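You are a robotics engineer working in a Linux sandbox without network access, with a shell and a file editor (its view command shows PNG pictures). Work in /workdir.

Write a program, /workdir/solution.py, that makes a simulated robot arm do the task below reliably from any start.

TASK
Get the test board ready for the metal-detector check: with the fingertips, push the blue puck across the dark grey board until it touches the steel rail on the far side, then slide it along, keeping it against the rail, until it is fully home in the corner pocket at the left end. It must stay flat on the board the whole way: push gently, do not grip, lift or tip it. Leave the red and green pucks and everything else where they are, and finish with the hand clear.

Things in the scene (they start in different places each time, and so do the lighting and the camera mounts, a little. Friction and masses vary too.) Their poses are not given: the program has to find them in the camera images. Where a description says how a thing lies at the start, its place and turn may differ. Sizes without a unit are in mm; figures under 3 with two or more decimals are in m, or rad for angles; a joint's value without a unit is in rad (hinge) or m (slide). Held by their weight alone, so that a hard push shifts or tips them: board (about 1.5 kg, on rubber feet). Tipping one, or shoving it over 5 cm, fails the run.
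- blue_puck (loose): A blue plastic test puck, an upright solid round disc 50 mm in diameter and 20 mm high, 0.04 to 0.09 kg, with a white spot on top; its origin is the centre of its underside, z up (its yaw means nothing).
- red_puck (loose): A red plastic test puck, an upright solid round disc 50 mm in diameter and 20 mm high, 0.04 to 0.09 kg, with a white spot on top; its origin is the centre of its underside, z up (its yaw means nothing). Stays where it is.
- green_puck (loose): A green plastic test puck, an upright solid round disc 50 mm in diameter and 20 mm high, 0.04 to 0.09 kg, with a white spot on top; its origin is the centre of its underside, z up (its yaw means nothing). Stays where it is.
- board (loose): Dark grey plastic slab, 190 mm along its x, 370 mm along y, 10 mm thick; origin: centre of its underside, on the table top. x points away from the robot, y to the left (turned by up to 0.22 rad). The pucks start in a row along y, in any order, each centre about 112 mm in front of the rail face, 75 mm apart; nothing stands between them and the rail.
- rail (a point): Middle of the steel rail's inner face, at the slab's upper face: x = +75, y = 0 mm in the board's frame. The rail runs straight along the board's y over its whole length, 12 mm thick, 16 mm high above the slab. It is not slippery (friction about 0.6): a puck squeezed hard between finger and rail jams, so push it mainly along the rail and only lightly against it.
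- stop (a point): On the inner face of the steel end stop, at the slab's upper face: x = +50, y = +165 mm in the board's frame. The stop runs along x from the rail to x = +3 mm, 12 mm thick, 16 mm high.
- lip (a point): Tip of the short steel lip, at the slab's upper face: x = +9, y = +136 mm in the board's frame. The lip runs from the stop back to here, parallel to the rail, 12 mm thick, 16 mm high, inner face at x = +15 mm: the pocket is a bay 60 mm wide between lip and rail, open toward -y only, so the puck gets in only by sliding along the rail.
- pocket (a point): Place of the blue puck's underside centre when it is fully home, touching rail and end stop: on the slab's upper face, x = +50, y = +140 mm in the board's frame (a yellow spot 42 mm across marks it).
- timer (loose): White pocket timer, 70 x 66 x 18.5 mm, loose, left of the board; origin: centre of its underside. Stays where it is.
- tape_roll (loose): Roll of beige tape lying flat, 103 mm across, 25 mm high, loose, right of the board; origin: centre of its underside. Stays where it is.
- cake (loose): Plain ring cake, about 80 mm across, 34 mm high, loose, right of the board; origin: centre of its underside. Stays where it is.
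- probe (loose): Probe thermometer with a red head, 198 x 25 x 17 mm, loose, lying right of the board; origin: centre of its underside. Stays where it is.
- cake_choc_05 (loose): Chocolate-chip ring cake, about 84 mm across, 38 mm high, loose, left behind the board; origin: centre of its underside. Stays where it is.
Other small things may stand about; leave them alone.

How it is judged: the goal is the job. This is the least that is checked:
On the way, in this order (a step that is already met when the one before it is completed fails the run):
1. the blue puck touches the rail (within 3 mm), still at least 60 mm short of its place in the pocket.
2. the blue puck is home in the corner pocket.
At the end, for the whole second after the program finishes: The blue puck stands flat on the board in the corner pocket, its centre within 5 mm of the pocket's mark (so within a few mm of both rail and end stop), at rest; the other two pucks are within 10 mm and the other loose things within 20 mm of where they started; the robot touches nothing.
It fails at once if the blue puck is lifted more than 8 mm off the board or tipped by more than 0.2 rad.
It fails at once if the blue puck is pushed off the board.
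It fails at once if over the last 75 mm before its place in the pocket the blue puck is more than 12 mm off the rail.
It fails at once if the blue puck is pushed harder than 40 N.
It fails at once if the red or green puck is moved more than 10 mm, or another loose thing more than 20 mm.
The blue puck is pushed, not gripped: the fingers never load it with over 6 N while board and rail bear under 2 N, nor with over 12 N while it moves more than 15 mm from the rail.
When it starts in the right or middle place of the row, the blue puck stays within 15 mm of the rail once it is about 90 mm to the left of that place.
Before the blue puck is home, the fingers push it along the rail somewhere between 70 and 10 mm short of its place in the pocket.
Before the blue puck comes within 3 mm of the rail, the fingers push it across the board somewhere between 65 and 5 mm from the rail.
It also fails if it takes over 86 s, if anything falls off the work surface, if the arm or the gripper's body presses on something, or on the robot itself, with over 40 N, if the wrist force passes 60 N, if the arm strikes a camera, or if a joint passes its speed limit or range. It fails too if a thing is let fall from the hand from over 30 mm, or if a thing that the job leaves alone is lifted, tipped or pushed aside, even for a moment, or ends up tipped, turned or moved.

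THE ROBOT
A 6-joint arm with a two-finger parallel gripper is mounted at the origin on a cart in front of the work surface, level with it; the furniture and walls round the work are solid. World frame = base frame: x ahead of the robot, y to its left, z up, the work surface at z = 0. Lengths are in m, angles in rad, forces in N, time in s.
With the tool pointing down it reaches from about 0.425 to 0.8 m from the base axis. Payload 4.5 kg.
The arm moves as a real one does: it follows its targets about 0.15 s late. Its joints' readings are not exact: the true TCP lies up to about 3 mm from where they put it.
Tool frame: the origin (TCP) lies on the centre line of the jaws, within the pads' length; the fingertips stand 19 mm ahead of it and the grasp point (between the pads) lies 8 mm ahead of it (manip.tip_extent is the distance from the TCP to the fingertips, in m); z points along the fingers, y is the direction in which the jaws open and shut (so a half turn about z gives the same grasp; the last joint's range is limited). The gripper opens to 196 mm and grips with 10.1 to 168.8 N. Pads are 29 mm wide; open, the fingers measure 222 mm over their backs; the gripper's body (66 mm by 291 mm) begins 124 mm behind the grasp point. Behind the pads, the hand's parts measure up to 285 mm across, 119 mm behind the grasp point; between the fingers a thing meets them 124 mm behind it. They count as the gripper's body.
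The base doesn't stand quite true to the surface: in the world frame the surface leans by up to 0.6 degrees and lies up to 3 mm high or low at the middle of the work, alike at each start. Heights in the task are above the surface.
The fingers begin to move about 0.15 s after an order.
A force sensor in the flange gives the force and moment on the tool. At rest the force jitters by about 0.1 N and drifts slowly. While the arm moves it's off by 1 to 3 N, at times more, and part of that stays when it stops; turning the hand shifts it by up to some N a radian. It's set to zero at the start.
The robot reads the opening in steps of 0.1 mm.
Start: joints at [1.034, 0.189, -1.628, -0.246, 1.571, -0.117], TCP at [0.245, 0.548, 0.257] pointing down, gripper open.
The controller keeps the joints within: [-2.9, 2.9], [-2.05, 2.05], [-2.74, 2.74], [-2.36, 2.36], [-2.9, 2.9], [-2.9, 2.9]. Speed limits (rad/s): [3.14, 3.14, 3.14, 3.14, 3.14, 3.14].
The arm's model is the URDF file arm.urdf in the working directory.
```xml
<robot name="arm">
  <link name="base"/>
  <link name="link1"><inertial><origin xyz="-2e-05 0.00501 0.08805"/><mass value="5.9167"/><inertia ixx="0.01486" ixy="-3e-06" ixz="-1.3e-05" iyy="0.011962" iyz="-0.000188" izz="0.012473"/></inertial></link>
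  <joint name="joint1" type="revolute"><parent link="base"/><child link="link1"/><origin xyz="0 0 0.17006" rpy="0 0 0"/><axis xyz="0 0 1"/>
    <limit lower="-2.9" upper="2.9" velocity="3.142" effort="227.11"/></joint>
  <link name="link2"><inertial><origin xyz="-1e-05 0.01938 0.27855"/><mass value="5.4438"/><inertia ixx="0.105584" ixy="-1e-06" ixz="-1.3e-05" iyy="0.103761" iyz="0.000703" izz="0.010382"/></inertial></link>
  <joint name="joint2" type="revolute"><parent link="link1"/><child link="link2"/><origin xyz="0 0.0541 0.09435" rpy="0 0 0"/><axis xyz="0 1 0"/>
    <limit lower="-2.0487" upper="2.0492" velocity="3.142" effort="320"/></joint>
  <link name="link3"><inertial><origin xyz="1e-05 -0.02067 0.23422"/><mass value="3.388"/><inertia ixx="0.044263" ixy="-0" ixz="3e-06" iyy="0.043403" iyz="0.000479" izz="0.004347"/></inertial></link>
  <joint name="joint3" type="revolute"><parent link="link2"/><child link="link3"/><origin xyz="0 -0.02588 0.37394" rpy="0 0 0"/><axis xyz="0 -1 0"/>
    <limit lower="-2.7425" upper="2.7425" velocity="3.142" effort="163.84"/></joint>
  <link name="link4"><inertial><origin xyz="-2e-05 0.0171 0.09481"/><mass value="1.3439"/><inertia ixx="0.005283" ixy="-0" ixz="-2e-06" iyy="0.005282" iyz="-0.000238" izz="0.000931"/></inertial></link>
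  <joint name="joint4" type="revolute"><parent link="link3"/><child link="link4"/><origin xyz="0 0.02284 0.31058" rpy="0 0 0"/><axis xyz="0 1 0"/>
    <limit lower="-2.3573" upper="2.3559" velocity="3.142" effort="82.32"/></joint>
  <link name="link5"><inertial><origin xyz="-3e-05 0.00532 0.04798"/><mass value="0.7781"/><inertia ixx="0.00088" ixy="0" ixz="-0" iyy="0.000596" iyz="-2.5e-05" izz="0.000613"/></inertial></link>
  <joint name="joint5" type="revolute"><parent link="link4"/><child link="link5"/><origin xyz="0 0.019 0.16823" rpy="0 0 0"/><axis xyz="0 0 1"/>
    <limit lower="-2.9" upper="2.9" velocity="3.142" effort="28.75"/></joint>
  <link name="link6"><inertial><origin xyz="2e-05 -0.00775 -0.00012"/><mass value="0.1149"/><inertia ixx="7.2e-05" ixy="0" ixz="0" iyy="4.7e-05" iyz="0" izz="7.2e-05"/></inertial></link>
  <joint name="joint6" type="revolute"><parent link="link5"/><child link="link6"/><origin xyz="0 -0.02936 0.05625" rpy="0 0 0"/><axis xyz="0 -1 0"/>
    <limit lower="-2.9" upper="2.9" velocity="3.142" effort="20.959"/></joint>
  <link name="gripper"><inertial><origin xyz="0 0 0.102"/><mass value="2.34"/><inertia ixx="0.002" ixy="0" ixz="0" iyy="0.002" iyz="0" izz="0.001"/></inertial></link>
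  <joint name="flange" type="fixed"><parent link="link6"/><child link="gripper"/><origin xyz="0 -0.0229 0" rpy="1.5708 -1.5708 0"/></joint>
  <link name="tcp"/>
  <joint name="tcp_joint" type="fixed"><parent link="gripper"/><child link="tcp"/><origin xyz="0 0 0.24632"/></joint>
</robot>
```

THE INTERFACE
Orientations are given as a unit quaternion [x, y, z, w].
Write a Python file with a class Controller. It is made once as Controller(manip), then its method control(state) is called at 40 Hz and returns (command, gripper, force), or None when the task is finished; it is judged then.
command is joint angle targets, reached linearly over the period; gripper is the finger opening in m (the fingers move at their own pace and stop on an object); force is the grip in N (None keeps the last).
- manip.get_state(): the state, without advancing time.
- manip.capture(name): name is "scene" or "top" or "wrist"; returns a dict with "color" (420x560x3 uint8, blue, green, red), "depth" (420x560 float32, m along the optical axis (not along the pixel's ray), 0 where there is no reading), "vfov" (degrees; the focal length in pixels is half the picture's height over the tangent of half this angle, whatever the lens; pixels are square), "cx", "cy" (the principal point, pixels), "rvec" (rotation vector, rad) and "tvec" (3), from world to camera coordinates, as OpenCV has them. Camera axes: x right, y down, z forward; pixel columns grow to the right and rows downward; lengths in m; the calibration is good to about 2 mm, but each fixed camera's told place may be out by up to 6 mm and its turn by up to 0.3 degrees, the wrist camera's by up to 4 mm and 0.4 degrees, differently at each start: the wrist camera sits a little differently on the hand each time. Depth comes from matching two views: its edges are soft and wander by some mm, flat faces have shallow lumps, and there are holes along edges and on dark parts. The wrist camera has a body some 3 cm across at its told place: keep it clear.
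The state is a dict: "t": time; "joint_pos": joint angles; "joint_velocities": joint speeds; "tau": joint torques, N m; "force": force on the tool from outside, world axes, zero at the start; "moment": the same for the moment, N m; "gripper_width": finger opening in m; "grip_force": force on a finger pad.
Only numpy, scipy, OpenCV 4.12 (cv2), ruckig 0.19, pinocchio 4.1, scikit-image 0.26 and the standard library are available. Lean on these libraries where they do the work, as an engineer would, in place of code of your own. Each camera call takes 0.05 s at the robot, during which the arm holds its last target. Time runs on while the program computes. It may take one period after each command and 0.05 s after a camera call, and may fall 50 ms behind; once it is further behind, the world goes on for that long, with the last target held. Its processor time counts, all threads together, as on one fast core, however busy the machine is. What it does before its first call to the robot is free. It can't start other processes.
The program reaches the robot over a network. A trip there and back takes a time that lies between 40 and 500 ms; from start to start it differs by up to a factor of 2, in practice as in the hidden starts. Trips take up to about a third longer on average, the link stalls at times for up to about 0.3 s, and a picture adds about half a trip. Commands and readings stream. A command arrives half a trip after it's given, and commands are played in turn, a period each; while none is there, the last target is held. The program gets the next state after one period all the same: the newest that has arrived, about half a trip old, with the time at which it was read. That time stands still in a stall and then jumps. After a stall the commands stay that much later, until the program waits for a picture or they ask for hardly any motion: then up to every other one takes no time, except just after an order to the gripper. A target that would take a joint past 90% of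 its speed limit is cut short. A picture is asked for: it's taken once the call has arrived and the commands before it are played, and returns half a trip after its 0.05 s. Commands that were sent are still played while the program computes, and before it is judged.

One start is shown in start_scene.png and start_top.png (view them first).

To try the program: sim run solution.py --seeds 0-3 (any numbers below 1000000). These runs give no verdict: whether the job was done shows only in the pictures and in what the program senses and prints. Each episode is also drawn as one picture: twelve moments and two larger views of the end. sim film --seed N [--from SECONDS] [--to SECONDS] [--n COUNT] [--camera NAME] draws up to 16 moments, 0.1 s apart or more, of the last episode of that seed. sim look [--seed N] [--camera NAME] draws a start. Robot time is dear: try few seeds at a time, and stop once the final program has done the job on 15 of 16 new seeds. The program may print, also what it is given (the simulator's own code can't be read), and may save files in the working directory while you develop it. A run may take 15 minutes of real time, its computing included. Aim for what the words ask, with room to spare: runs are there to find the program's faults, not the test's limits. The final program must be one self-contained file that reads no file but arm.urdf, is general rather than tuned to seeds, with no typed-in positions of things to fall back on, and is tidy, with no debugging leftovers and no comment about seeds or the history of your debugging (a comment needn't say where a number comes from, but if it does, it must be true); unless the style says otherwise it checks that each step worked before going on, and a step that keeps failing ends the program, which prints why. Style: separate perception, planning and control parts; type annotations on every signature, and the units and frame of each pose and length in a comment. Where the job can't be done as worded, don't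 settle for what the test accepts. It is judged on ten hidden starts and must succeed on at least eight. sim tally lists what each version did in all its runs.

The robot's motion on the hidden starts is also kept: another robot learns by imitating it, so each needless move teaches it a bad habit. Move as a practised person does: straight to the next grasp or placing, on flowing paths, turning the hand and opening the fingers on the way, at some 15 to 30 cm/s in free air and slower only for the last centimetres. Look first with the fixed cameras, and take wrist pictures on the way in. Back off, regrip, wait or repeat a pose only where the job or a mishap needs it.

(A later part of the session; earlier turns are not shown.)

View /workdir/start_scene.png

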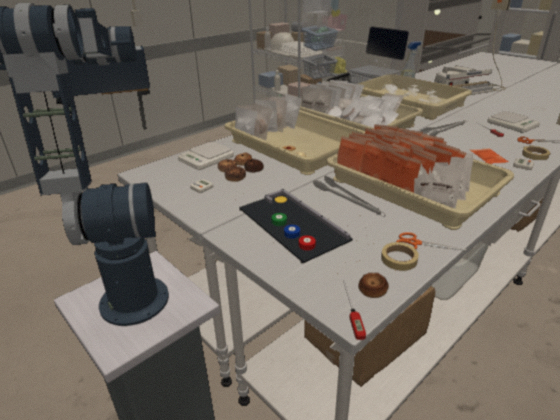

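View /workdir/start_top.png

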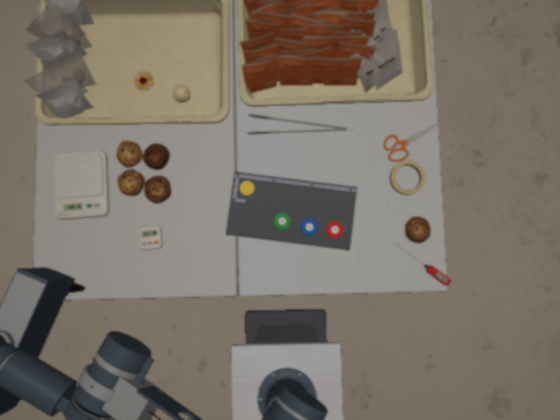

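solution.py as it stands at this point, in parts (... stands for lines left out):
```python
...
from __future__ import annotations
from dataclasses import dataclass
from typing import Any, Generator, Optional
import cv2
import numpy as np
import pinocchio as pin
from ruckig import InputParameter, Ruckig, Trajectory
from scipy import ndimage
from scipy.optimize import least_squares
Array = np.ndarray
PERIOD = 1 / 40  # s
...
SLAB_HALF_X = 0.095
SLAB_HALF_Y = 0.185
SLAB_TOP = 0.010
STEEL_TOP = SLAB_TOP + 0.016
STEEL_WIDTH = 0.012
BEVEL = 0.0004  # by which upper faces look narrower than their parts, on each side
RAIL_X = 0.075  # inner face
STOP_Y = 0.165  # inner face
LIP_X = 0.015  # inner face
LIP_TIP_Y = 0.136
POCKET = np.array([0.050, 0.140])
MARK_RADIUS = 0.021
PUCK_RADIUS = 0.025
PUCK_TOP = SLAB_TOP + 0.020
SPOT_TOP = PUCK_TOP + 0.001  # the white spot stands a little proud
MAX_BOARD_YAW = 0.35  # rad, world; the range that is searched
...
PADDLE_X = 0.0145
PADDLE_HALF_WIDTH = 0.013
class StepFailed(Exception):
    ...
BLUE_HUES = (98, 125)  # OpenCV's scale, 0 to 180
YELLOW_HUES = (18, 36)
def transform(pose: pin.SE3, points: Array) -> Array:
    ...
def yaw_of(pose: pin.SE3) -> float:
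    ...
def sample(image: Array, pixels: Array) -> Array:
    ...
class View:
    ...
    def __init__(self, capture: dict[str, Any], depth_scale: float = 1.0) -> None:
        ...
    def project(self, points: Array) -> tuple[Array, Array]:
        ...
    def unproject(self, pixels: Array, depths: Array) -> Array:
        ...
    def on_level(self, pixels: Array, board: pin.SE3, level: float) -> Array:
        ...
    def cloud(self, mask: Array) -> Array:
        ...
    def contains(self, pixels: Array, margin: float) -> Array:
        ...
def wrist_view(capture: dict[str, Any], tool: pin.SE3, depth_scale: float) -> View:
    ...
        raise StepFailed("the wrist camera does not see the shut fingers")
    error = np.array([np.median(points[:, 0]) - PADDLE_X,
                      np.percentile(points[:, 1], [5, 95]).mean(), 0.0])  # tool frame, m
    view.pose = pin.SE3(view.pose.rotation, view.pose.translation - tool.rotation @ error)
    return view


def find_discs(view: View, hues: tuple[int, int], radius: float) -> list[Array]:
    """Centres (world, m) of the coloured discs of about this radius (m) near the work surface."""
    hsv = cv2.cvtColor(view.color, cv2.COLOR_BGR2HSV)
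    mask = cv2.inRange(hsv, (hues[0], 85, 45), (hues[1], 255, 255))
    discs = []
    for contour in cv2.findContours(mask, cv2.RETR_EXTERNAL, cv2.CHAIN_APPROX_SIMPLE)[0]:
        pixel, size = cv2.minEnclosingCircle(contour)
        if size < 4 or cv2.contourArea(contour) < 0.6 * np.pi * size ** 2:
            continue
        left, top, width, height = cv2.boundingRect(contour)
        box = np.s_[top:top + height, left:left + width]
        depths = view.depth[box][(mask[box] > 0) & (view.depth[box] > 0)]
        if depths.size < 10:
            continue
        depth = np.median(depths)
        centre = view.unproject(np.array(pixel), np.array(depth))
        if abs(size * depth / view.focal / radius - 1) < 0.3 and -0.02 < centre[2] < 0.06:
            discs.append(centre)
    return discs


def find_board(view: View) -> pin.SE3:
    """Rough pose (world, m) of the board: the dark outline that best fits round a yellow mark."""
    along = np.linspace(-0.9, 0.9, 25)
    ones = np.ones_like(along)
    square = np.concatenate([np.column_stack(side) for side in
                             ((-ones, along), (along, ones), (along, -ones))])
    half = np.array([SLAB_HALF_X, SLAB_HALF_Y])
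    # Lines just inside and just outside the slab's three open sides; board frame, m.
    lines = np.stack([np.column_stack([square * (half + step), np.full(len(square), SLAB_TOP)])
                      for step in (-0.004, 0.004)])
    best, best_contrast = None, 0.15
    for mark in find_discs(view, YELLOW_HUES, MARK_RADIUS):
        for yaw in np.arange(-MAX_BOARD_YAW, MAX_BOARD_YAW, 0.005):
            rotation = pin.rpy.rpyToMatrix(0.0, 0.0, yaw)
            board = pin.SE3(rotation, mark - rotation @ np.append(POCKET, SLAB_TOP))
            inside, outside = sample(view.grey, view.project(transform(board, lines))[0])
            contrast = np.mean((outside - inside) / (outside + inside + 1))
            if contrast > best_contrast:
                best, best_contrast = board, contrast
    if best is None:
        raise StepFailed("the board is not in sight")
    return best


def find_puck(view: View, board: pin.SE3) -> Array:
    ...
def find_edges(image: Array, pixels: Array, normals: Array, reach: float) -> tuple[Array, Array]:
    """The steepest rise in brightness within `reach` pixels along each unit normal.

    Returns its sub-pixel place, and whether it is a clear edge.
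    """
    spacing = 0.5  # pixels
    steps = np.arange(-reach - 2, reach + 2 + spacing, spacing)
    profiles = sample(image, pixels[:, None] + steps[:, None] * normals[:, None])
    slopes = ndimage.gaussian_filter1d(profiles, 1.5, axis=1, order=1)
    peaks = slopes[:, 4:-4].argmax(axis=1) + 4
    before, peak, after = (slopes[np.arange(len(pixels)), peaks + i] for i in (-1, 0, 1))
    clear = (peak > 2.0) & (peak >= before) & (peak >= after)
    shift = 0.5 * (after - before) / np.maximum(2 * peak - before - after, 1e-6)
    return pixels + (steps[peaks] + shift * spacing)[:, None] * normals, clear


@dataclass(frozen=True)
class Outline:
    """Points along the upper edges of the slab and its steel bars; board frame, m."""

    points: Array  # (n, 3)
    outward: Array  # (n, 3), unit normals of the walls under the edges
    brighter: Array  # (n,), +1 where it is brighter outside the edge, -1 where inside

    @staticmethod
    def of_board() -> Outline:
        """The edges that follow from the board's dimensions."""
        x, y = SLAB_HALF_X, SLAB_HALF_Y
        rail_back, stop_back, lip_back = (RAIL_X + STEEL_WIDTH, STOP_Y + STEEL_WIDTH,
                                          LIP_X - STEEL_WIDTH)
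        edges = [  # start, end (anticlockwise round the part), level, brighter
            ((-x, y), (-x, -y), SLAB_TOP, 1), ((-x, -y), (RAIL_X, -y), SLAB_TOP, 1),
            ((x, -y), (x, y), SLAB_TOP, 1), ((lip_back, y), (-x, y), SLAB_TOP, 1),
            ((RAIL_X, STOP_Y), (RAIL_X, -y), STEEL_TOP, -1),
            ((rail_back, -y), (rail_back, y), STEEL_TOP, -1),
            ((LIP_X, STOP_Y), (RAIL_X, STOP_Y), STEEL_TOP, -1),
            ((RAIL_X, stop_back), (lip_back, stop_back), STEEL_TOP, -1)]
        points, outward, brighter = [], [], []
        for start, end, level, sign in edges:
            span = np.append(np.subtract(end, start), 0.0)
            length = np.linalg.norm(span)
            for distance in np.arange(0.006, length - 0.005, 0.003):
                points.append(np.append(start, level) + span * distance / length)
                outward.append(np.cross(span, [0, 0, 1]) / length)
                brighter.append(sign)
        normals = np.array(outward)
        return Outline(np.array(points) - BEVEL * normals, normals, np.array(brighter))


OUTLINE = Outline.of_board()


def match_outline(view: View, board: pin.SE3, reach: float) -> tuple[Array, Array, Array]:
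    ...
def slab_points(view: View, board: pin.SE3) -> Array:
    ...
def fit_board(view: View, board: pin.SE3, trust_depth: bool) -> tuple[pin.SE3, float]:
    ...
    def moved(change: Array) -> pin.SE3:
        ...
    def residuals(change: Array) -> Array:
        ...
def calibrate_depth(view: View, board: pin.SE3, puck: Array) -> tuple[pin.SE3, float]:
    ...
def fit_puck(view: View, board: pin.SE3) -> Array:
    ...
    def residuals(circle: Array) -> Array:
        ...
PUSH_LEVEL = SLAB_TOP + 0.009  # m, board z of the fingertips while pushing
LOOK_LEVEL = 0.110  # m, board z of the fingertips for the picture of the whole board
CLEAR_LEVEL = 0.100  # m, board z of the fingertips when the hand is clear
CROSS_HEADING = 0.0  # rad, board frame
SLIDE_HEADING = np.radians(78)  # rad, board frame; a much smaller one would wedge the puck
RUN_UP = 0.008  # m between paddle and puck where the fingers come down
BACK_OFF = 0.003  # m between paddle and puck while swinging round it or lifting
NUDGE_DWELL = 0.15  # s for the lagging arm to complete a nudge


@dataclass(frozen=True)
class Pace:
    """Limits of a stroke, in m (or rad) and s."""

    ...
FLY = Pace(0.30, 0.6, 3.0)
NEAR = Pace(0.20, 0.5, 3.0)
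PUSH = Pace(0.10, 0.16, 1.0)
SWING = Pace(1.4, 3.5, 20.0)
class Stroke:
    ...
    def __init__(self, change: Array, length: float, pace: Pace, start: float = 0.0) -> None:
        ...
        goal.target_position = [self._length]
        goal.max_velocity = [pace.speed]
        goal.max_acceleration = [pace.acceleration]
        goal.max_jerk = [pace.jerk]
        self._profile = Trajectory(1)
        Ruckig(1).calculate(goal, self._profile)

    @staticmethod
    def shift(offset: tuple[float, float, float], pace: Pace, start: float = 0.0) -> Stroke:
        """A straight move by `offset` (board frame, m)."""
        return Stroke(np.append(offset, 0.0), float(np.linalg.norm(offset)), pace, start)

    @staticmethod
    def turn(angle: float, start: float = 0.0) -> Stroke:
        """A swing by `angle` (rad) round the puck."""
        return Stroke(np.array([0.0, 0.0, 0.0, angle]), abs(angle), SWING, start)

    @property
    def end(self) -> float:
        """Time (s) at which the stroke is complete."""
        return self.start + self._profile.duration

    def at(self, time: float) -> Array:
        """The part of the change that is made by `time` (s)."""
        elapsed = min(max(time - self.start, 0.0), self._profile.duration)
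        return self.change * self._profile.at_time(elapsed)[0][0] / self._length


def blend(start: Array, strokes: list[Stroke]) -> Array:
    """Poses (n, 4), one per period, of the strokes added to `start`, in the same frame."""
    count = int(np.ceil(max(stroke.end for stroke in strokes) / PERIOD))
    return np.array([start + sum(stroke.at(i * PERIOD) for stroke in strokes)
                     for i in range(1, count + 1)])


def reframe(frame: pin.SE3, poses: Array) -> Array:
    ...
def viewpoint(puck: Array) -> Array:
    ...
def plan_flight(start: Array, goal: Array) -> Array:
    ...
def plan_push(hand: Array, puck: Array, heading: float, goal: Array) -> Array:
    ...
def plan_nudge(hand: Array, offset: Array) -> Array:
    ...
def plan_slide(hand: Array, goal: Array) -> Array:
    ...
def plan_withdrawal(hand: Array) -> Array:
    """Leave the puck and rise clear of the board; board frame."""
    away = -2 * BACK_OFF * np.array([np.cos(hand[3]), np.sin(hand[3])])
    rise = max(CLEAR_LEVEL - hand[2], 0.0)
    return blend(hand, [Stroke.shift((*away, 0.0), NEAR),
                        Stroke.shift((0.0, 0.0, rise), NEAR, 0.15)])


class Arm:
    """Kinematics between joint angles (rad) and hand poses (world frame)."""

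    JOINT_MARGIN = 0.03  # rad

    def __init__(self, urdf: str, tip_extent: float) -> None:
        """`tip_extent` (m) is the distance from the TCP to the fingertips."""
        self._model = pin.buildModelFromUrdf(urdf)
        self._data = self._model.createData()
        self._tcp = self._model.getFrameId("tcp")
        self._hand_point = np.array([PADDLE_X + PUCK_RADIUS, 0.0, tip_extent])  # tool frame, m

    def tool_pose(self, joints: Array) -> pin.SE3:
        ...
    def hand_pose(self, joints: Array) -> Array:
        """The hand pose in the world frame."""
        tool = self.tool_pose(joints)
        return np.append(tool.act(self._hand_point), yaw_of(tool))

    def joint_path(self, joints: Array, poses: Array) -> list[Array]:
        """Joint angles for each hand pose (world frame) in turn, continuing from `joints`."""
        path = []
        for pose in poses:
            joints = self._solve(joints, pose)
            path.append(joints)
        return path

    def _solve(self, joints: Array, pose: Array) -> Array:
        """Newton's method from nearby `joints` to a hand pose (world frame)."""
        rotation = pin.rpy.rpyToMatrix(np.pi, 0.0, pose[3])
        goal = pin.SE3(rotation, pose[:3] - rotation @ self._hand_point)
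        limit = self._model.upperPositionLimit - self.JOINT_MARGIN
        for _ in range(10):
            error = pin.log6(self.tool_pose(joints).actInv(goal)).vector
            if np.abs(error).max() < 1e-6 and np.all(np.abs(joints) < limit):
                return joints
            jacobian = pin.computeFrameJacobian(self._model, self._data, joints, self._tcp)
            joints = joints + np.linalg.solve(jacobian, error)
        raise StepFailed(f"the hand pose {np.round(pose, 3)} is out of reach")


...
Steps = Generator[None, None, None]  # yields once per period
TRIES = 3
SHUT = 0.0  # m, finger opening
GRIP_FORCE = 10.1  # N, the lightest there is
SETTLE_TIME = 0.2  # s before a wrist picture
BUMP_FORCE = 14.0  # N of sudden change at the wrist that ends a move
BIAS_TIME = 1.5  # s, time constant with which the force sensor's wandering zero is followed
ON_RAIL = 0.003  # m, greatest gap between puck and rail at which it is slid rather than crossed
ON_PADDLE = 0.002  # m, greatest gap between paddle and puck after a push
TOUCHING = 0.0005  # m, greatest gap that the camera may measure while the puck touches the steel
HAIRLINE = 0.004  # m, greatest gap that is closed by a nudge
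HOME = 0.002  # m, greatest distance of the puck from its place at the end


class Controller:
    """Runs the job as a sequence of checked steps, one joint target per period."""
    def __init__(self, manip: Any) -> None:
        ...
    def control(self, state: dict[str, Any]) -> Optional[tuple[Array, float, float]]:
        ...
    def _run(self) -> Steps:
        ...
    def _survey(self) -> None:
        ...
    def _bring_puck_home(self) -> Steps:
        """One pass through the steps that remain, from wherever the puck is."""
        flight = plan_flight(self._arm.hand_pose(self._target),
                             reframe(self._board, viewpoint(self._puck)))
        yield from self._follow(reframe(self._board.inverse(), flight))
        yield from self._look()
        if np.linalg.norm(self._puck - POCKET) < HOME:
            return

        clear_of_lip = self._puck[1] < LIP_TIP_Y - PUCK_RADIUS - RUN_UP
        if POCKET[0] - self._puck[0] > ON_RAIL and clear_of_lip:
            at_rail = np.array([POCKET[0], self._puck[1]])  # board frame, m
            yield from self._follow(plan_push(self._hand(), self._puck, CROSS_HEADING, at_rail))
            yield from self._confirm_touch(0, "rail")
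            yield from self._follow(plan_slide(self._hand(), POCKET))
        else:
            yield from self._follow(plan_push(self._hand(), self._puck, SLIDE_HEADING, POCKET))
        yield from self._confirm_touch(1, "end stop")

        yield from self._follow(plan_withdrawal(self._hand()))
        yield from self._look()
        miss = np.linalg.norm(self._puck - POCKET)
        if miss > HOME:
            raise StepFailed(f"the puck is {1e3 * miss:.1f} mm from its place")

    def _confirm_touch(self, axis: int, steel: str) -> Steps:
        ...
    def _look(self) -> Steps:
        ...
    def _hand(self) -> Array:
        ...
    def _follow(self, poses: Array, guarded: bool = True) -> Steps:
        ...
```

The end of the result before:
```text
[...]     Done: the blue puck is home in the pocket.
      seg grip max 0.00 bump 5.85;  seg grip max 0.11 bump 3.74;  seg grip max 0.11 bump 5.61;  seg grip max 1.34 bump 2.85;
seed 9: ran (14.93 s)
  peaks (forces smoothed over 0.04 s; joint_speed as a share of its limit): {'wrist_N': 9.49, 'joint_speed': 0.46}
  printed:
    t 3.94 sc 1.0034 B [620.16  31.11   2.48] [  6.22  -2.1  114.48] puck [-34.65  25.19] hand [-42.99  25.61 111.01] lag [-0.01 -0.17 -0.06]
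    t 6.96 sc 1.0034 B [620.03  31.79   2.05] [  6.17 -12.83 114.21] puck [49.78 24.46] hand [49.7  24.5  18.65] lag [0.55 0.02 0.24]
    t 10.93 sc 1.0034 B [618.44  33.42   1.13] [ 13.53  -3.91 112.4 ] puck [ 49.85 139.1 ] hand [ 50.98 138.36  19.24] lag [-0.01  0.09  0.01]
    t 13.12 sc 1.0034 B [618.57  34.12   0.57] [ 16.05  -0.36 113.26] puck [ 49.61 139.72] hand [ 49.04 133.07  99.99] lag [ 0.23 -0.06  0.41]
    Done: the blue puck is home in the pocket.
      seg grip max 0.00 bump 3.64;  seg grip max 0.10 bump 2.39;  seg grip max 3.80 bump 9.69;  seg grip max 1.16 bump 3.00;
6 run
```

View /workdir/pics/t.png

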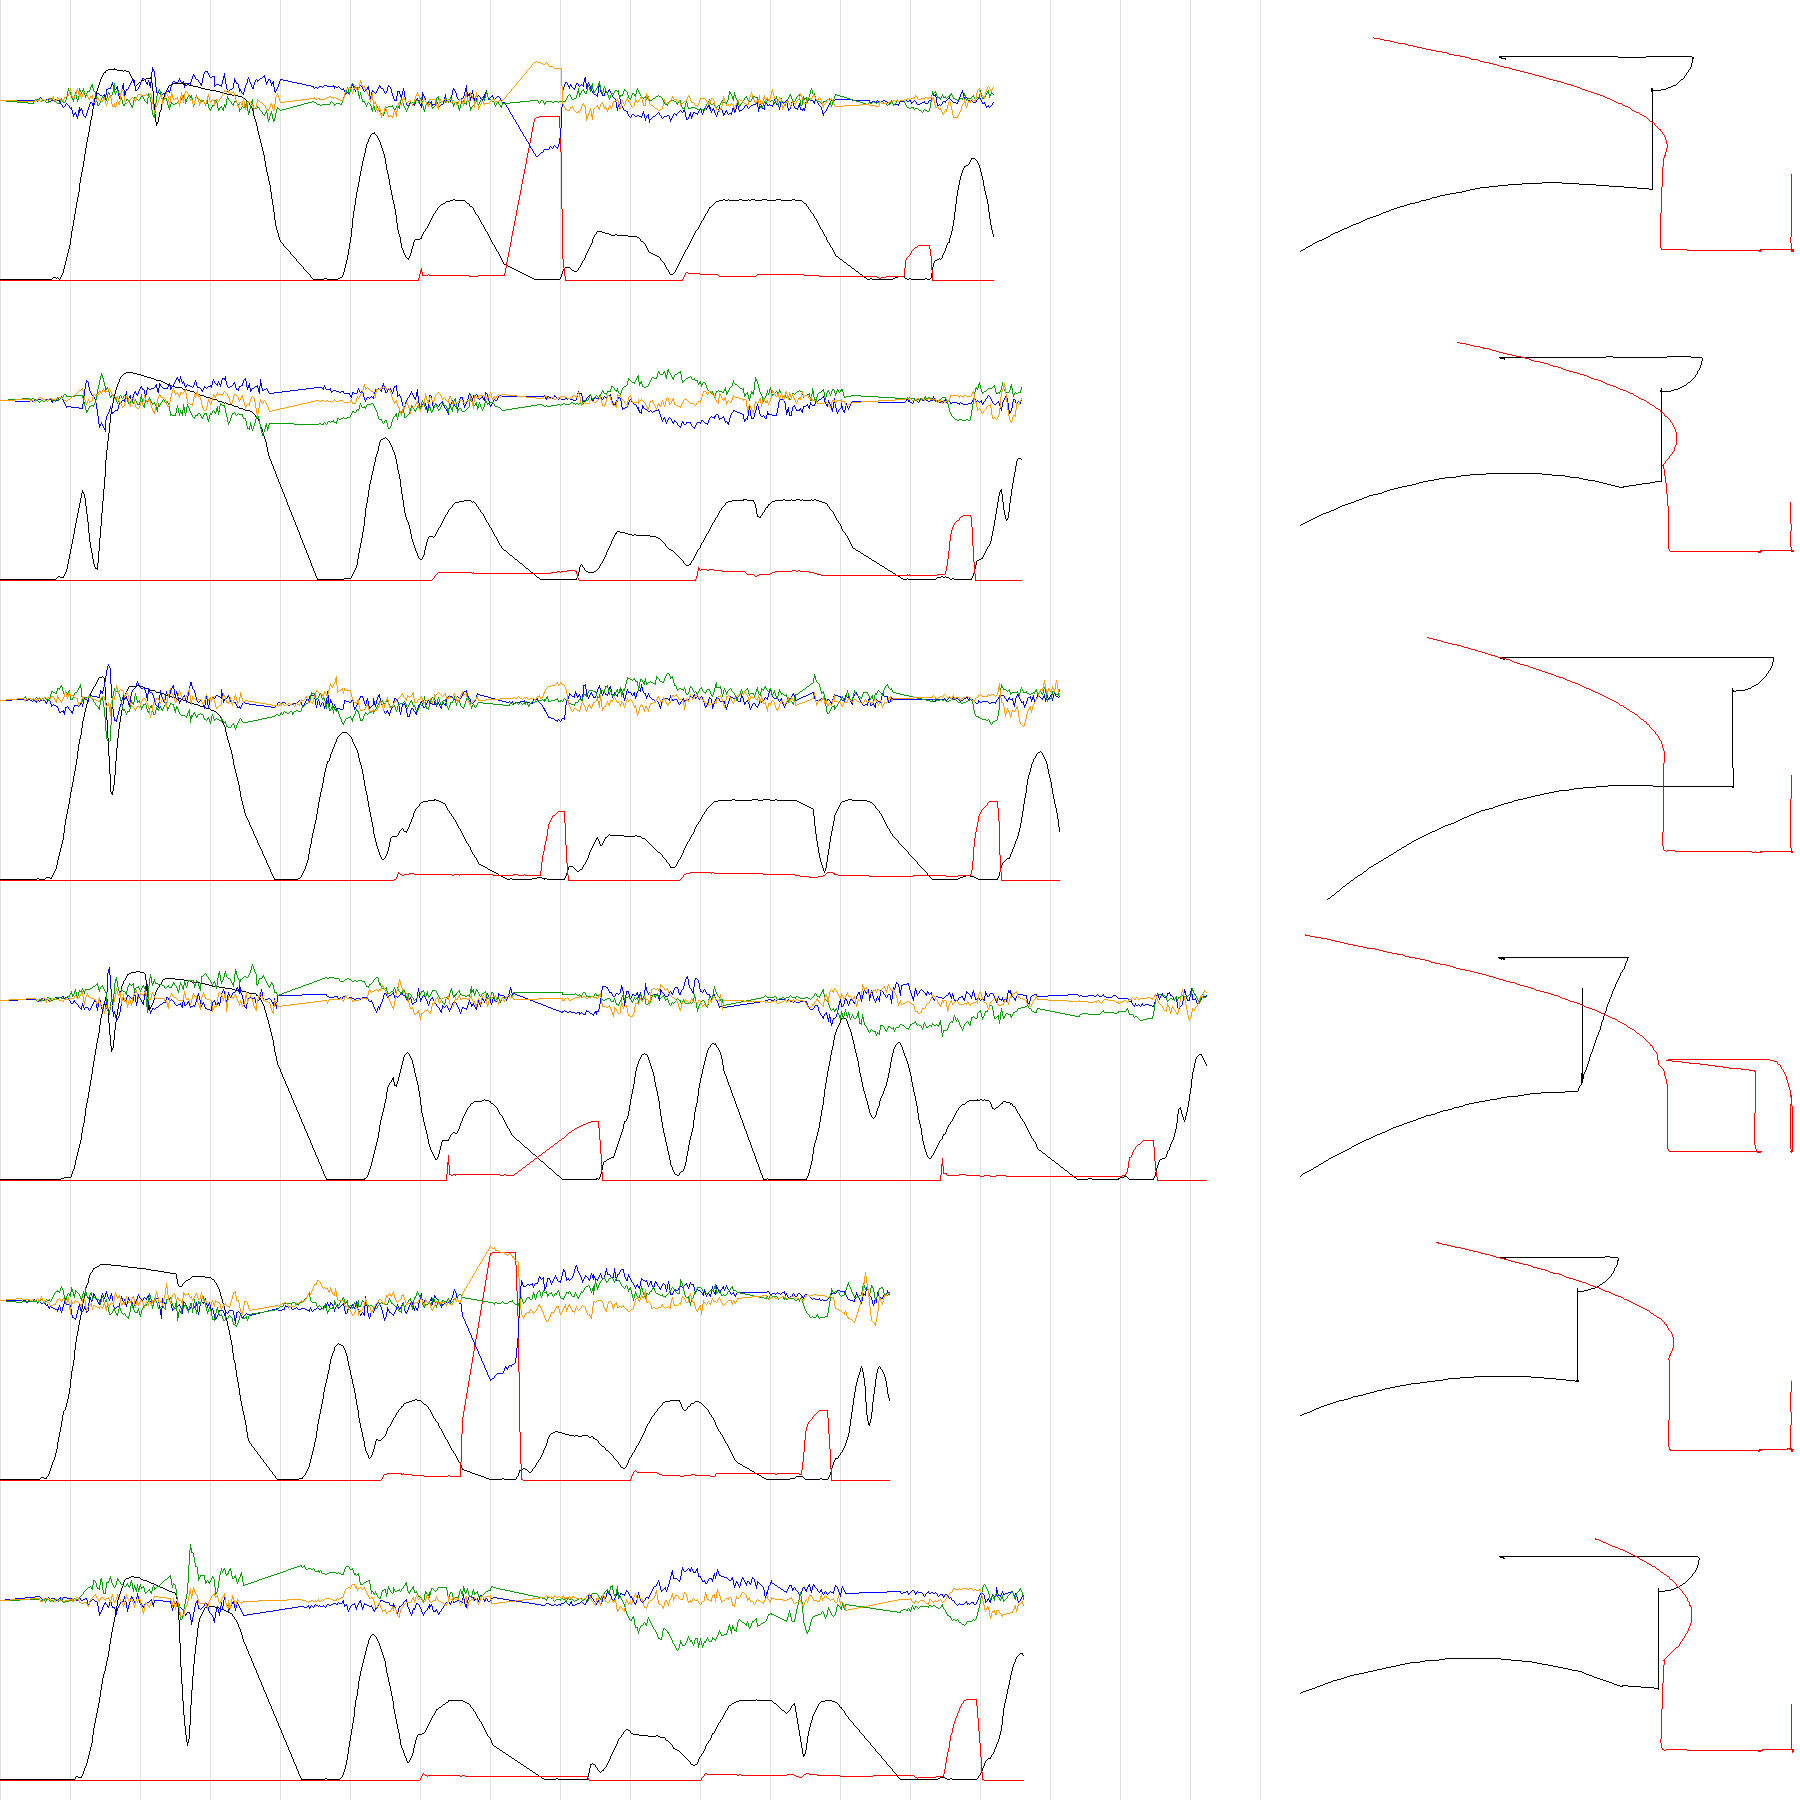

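```bash
cd /workdir; cat > dev/i.py <<'E'
import pickle,glob,sys
sys.path.insert(0,'.');from solution import *
np.set_printoptions(precision=2,suppress=True,linewidth=170)
arm=Arm('arm.urdf',.019)
rows=[]
for f in sorted(glob.glob('data/r_*')):
    log,pics=pickle.load(open(f,'rb'));Q=np.array([l[1] for l in log]);print(len(pics),abs(Q).max(0),min(np.hypot(*arm.tool_pose(q).translation[:2]) for q in Q).round(3))
    if len(pics)>6: bad=pics
    rows.append(cv2.resize(pics[2][1]['color'][:290],None,fx=.6,fy=.6))
c=bad[2][1]['color'];hsv=cv2.cvtColor(c,cv2.COLOR_BGR2HSV);print(hsv[198,250:330:4].T)
a=np.hstack([c,cv2.cvtColor(cv2.inRange(hsv,(98,85,45),(125,255,255)),cv2.COLOR_GRAY2BGR),bad[1][1]['color']])
cv2.imwrite('pics/t.png',np.vstack([a,np.hstack(rows[:5]),np.hstack(rows[5:10])]))
q=np.array([0,.4,-2.5,-1.3,1.57,0])
for r in np.arange(.44,.3,-.01):
    try:q=arm._solve(q,np.array([r+.0395,0,.019,0]));print(round(r,3),q)
    except Exception as e:print(r,e);break
E
python dev/i.py; time sim look --seed 100 --camera top
```

View /workdir/pics/t.png

```text
6 [1.03 0.65 2.21 1.04 1.57 1.51] 0.531
6 [1.03 0.62 2.28 1.08 1.57 1.54] 0.511
6 [1.03 0.56 2.46 1.17 1.57 1.45] 0.454
6 [1.03 0.7  2.1  0.99 1.57 1.9 ] 0.535
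6 [1.03 0.57 2.4  1.15 1.57 1.54] 0.472
6 [1.03 0.46 2.56 1.2  1.57 1.55] 0.417
6 [1.03 0.55 2.58 1.22 1.57 1.45] 0.414
7 [1.03 0.61 2.3  1.1  1.57 1.41] 0.498
6 [1.03 0.64 2.19 1.03 1.57 1.55] 0.537
6 [1.03 0.43 2.7  1.26 1.57 1.48] 0.375
[[104 106 108 107 105 105 105 105 108 105 111 115 110 105 107 105 105 106 106 108]
 [ 24  24  26 181 171 172 171 166   5   2   7  30   6   2   7 173 176 175 179 173]
 [116 116 117 234 244 244 244 244 247 247 243 220 244 247 247 243 243 243 242 223]]
0.44 [-0.16  0.26 -2.51 -1.2   1.57 -0.16]
0.43 [-0.16  0.24 -2.54 -1.21  1.57 -0.16]
0.42 [-0.17  0.23 -2.57 -1.22  1.57 -0.17]
0.41 [-0.17  0.21 -2.6  -1.24  1.57 -0.17]
0.4 [-0.18  0.19 -2.63 -1.25  1.57 -0.18]
0.39 [-0.18  0.18 -2.66 -1.26  1.57 -0.18]
0.38 [-0.19  0.16 -2.69 -1.28  1.57 -0.19]
0.36999999999999994 the hand pose [0.41 0.   0.02 0.  ] is out of reach
picture: /workdir/pics/look_2.png

real	0m3.479s
user	0m0.031s
sys	0m0.023s
```

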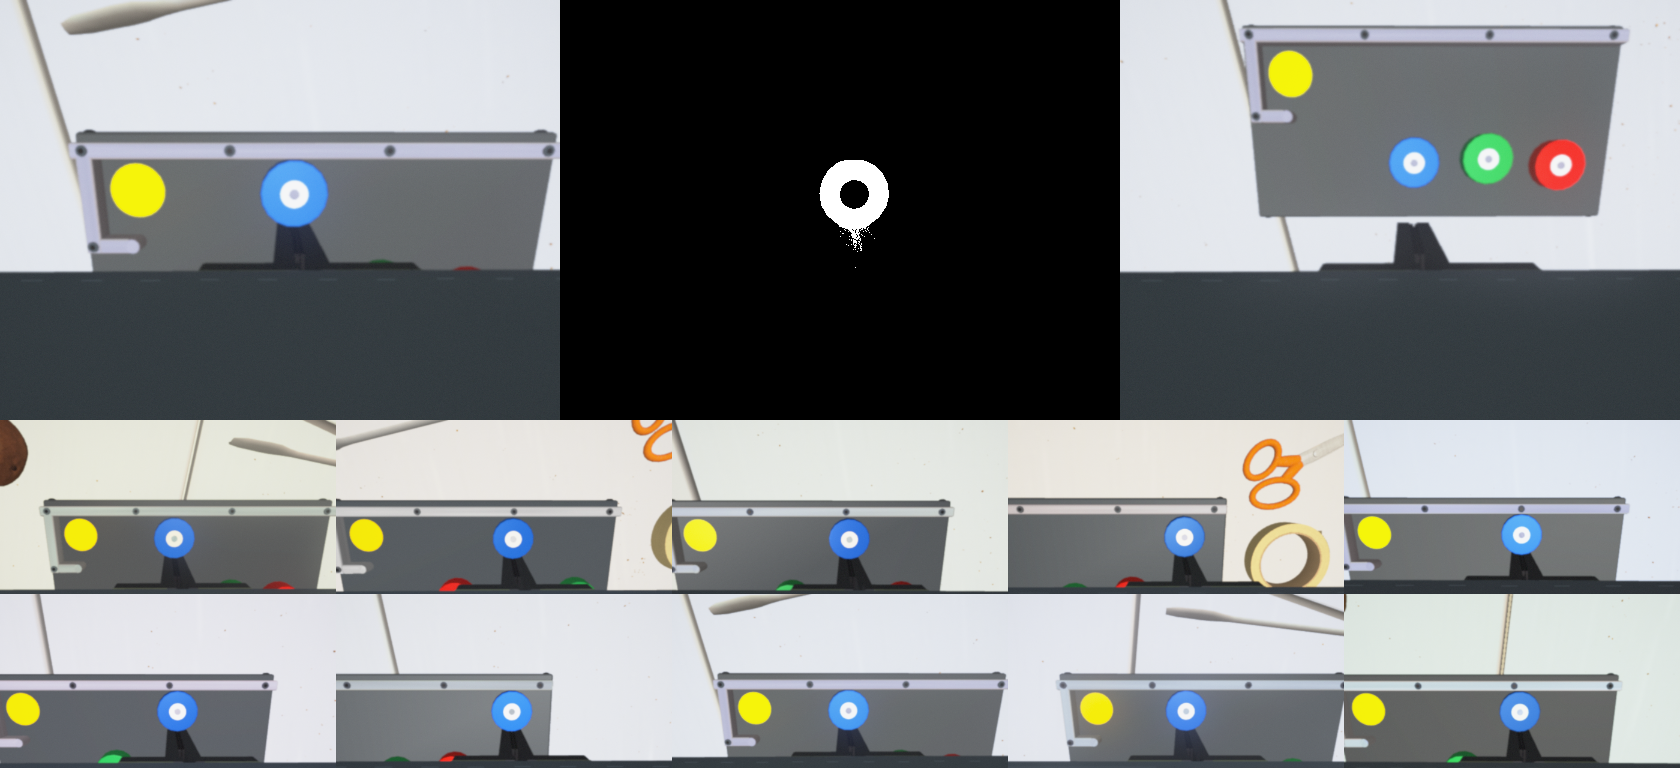

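```bash
cd /workdir; python - <<'E'
s=open('solution.py').read()
def rep(a,b):
    global s
    assert s.count(a)==1,a
    s=s.replace(a,b)
a=s.index('def find_discs');b=s.index('def find_board')
s=s[:a]+'''def find_discs(view: View, hues: tuple[int, int], radius: float) -> list[Array]:
    """Centres (world, m) of the coloured discs of about this radius (m) near the work surface."""
    hue, saturation, value = cv2.split(cv2.cvtColor(view.color, cv2.COLOR_BGR2HSV))
    chroma = cv2.multiply(saturation, value, scale=1 / 255)
    labels, _ = ndimage.label((hue >= hues[0]) & (hue <= hues[1]) & (saturation > 85)
                              & (chroma > 25))
    discs = []
    for label, box in enumerate(ndimage.find_objects(labels), start=1):
        blob = labels[box] == label
        if blob.sum() < 40:
            continue
        # Keep the vivid part: a disc also tints the dark things next to it.
        blob &= chroma[box] > 0.5 * np.percentile(chroma[box][blob], 90)
        contours, _ = cv2.findContours(blob.astype(np.uint8), cv2.RETR_EXTERNAL,
                                       cv2.CHAIN_APPROX_SIMPLE, offset=(box[1].start, box[0].start))
        contour = max(contours, key=cv2.contourArea)
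        pixel, size = cv2.minEnclosingCircle(contour)
        depths = view.depth[box][blob & (view.depth[box] > 0)]
        if depths.size < 10 or cv2.contourArea(contour) < 0.6 * np.pi * size ** 2:
            continue
        depth = np.median(depths)
        centre = view.unproject(np.array(pixel), np.array(depth))
        if abs(size * depth / view.focal / radius - 1) < 0.3 and -0.02 < centre[2] < 0.06:
            discs.append(centre)
    return discs


'''+s[b:]
rep('''        self._hand_point = np.array([PADDLE_X + PUCK_RADIUS, 0.0, tip_extent])  # tool frame, m
''','''        # Where the paddle meets the puck's upper edge; tool frame, m.
        self._contact = np.array([PADDLE_X, 0.0, tip_extent - (PUCK_TOP - PUSH_LEVEL)])
''')
rep('''        return np.append(tool.act(self._hand_point), yaw_of(tool))
''','''        heading = yaw_of(tool)
        return np.append(tool.act(self._contact) + self._contact_to_hand(heading), heading)
''')
rep('''    def _solve(self, joints: Array, pose: Array) -> Array:
        """Newton's method from nearby `joints` to a hand pose (world frame)."""
        rotation = pin.rpy.rpyToMatrix(np.pi, 0.0, pose[3])
        goal = pin.SE3(rotation, pose[:3] - rotation @ self._hand_point)
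''','''    @staticmethod
    def _contact_to_hand(heading: float) -> Array:
        """Offset (world, m) of the hand pose from the paddle's contact point."""
        return np.array([PUCK_RADIUS * np.cos(heading), PUCK_RADIUS * np.sin(heading),
                         PUSH_LEVEL - PUCK_TOP])

    def _tool_goal(self, pose: Array) -> pin.SE3:
        """The tool's pose (world, m) for a hand pose (world frame).

        The hand is upright, except close to the base, where it leans outward about the contact
        point to keep the elbow off its limit.
        """
        contact = pose[:3] - self._contact_to_hand(pose[3])
        span = np.hypot(np.hypot(contact[0], contact[1]) - self.FOLDED_RADIUS, contact[2])  # m
        lack = max(self.EASY_SPAN - span, 0.0)
        lean = self.LEAN_RATE * lack ** 2 / (lack + 0.02)  # rad; sets in smoothly
        outward = np.arctan2(contact[1], contact[0]) - pose[3]  # rad from the heading
        rotation = pin.rpy.rpyToMatrix(np.pi - lean * np.sin(outward), lean * np.cos(outward),
                                       pose[3])
        return pin.SE3(rotation, contact - rotation @ self._contact)

    def _solve(self, joints: Array, goal: pin.SE3) -> Array:
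        """Newton's method from nearby `joints` (rad) to a pose of the tool (world, m)."""
''')
rep('joints = self._solve(joints, pose)','joints = self._solve(joints, self._tool_goal(pose))')
rep('''f"the hand pose {np.round(pose, 3)} is out of reach"''','''f"the point {np.round(goal.translation, 3)} m is out of reach"''')
rep('''    JOINT_MARGIN = 0.03  # rad
''','''    JOINT_MARGIN = 0.03  # rad
    FOLDED_RADIUS = 0.25  # m from the base axis: about where the elbow would be fully folded
    EASY_SPAN = 0.185  # m from that place, at table level, beyond which the hand stays upright
    LEAN_RATE = 3.0  # rad per m that is lacking
''')
rep('TOUCHING = 0.0005','TOUCHING = 0.0003')
rep('''NUDGE_DWELL =''','''SEAT = 0.001  # m of travel past the end stop, a direction in which the arm gives, to seat the puck
NUDGE_DWELL =''')
rep('''        clear_of_lip =''','''        seated = POCKET + [0.0, SEAT]  # board frame, m
        clear_of_lip =''')
rep('plan_slide(self._hand(), POCKET)','plan_slide(self._hand(), seated)')
rep('SLIDE_HEADING, POCKET))','SLIDE_HEADING, seated))')
open('solution.py','w').write(s)
E
cat > dev/j.py <<'E'
import pickle,glob,sys,time
sys.path.insert(0,'.');from solution import *
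np.set_printoptions(precision=2,suppress=True,linewidth=170)
arm=Arm('arm.urdf',.019)
for h in (0,.6,-.6):
  q=np.array([0,.4,-2.5,-1.3,1.57,0]);o=[]
  for r in np.arange(.44,.27,-.005):
    p=np.array([r+.0395*np.cos(h),.0395*np.sin(h),.019,h])
    try:q=arm.joint_path(q,[p])[0];o.append((r,q[2],np.arccos(-arm.tool_pose(q).rotation[2,2])));assert abs(arm.hand_pose(q)-p).max()<1e-5
    except StepFailed as e:print(r,e);break
  print(np.array(o)[::3].T)
E_=[]
for f in sorted(glob.glob('data/r_*')):
    log,pics=pickle.load(open(f,'rb'));v=View(pics[0][1]);b=find_board(v);p=b.actInv(find_puck(v,b))[:2];o=[]
    for i,(n,c,st,_) in enumerate(pics[1:-1]):
        tool=arm.tool_pose(st['joint_pos'])
        if i==0:b,sc=calibrate_depth(wrist_view(c,tool,1),b,p)
        v=wrist_view(c,tool,sc);b,_=fit_board(v,b,True);o+=list(fit_puck(v,b)*1e3)
        if i==0:e=tool.rotation.T@(v.pose.translation-View(c).pose.translation)*1e3;E_.append(e)
    print(e,np.array(o))
print(np.mean(E_,0),np.std(E_,0))
E
python dev/j.py
mkdir -p data/look; for s in $(seq 100 159); do p=$(sim look --seed $s --camera top | sed 's/picture: //'); mv $p data/look/$s.png; done; python -c "import cv2;print(cv2.imread('data/look/100.png').shape)"
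```

```text
[[ 0.44  0.42  0.41  0.39  0.38  0.36  0.35  0.33  0.32  0.3   0.29  0.27]
 [-2.51 -2.55 -2.59 -2.6  -2.6  -2.59 -2.58 -2.57 -2.56 -2.55 -2.54 -2.54]
 [ 0.     nan  0.01  0.04  0.07  0.11  0.15  0.2   0.24  0.28  0.32  0.35]]
[[ 0.44  0.42  0.41  0.39  0.38  0.36  0.35  0.33  0.32  0.3   0.29  0.27]
 [-2.51 -2.55 -2.59 -2.59 -2.59 -2.58 -2.57 -2.56 -2.55 -2.55 -2.54 -2.53]
 [ 0.     nan  0.01  0.04  0.08  0.12  0.16  0.2   0.24  0.28  0.32  0.36]]
[[ 0.44  0.42  0.41  0.39  0.38  0.36  0.35  0.33  0.32  0.3   0.29  0.27]
 [-2.51 -2.55 -2.59 -2.59 -2.59 -2.58 -2.57 -2.56 -2.55 -2.54 -2.54 -2.53]
 [ 0.    0.    0.01  0.04  0.08  0.12  0.16  0.2   0.24  0.28  0.32  0.36]]
[0.86 1.9  0.  ] [-40.04  19.28  48.01  19.    49.87 136.97  49.73 139.78]
[ 1.39 -1.79 -0.  ] [-36.88 -50.09  48.12 -49.72  49.97 137.5   49.8  139.63]
[ 2.21 -1.76  0.  ] [-40.54 -53.42  47.78 -54.47  49.95 136.91  49.75 139.4 ]
[-1.09 -0.59 -0.  ] [ -38.38 -129.67   47.68 -129.95   50.35  136.9    50.12  139.84]
[-3.6  -1.34 -0.  ] [-43.77 -49.3   49.92 -50.9   49.94 139.15  49.81 139.86]
[-0.62 -1.8  -0.  ] [-34.98 -59.88  49.54 -60.24  49.87 139.16  49.64 139.71]
[-0.49  0.57  0.  ] [ -40.84 -131.31   49.39 -131.56   50.07  138.71   49.75  139.78]
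[-1.82 -0.77  0.  ] [-35.77  18.56  49.9   18.63  50.11  18.58  49.87 139.27  49.82 139.78]
[-1.06 -2.65  0.  ] [-34.66  25.19  49.78  24.46  49.85 139.1   49.61 139.72]
[0.14 0.64 0.  ] [-42.94 -55.62  49.54 -57.46  49.89 139.17  49.81 139.74]
[-0.41 -0.76  0.  ] [1.58 1.34 0.  ]
(420, 560, 3)
/workdir/dev/j.py:9: RuntimeWarning: invalid value encountered in arccos
  try:q=arm.joint_path(q,[p])[0];o.append((r,q[2],np.arccos(-arm.tool_pose(q).rotation[2,2])));assert abs(arm.hand_pose(q)-p).max()<1e-5
```

```bash
cd /workdir; sed -i 's/LEAN_RATE = 3.0/LEAN_RATE = 2.5/' solution.py; cat > dev/k.py <<'E'
import pickle,glob,sys
sys.path.insert(0,'.');from solution import *
np.set_printoptions(precision=3,suppress=True,linewidth=170)
c=pickle.load(open(sorted(glob.glob('data/g_*'))[0],'rb'))['top'];v=View(c)
vv,uu=np.mgrid[:420,:560];P=v.on_level(np.dstack([uu,vv]).astype(float),pin.SE3.Identity(),.02);dep=v.project(P)[1].astype(np.float32)
out=[]
for s in range(100,160):
    c['color']=cv2.imread(f'data/look/{s}.png');c['depth']=dep;v=View(c)
    try:
        b=find_board(v);p=find_puck(v,b);out.append((np.hypot(*p[:2]),s,*b.translation[:2],yaw_of(b),b.actInv(p)[1]))
    except StepFailed as e:print(s,e)
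out=np.array(sorted(out));print(out[:8],out[-5:],out.min(0),out.max(0),sep='\n')
k=[int(x) for x in np.r_[out[:3,1],out[-2:,1],out[out[:,2].argmax(),1]]];print(k)
I=[cv2.imread(f'data/look/{s}.png') for s in k];cv2.imwrite('pics/t.png',np.vstack([np.hstack(I[:3]),np.hstack(I[3:])]))
E
python dev/k.py
```

View /workdir/pics/t.png

```text
100 the board is not in sight
105 the board is not in sight
113 the board is not in sight
119 the board is not in sight
120 the board is not in sight
125 the board is not in sight
130 the board is not in sight
131 the board is not in sight
136 the board is not in sight
139 the board is not in sight
144 the board is not in sight
145 the board is not in sight
[[  0.423 156.      0.445  -0.106  -0.165  -0.056]
 [  0.425 154.      0.471   0.049  -0.13   -0.127]
 [  0.429 112.      0.475   0.074  -0.18   -0.047]
 [  0.432 150.      0.471   0.122  -0.06   -0.122]
 [  0.458 126.      0.474   0.144   0.235  -0.059]
 [  0.469 128.      0.508   0.04   -0.005   0.023]
 [  0.47  127.      0.496   0.015   0.195  -0.058]
 [  0.479 104.      0.521   0.028  -0.15   -0.051]]
[[  0.597 132.      0.62    0.052   0.155  -0.054]
 [  0.605 151.      0.636   0.088   0.09   -0.053]
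 [  0.607 137.      0.607  -0.025   0.075  -0.13 ]
 [  0.615 122.      0.635  -0.046  -0.105  -0.135]
 [  0.616 135.      0.631   0.086   0.22   -0.118]]
[  0.423 101.      0.445  -0.124  -0.18   -0.135]
[  0.616 159.      0.636   0.173   0.235   0.03 ]
[156, 154, 112, 122, 135, 151]
```

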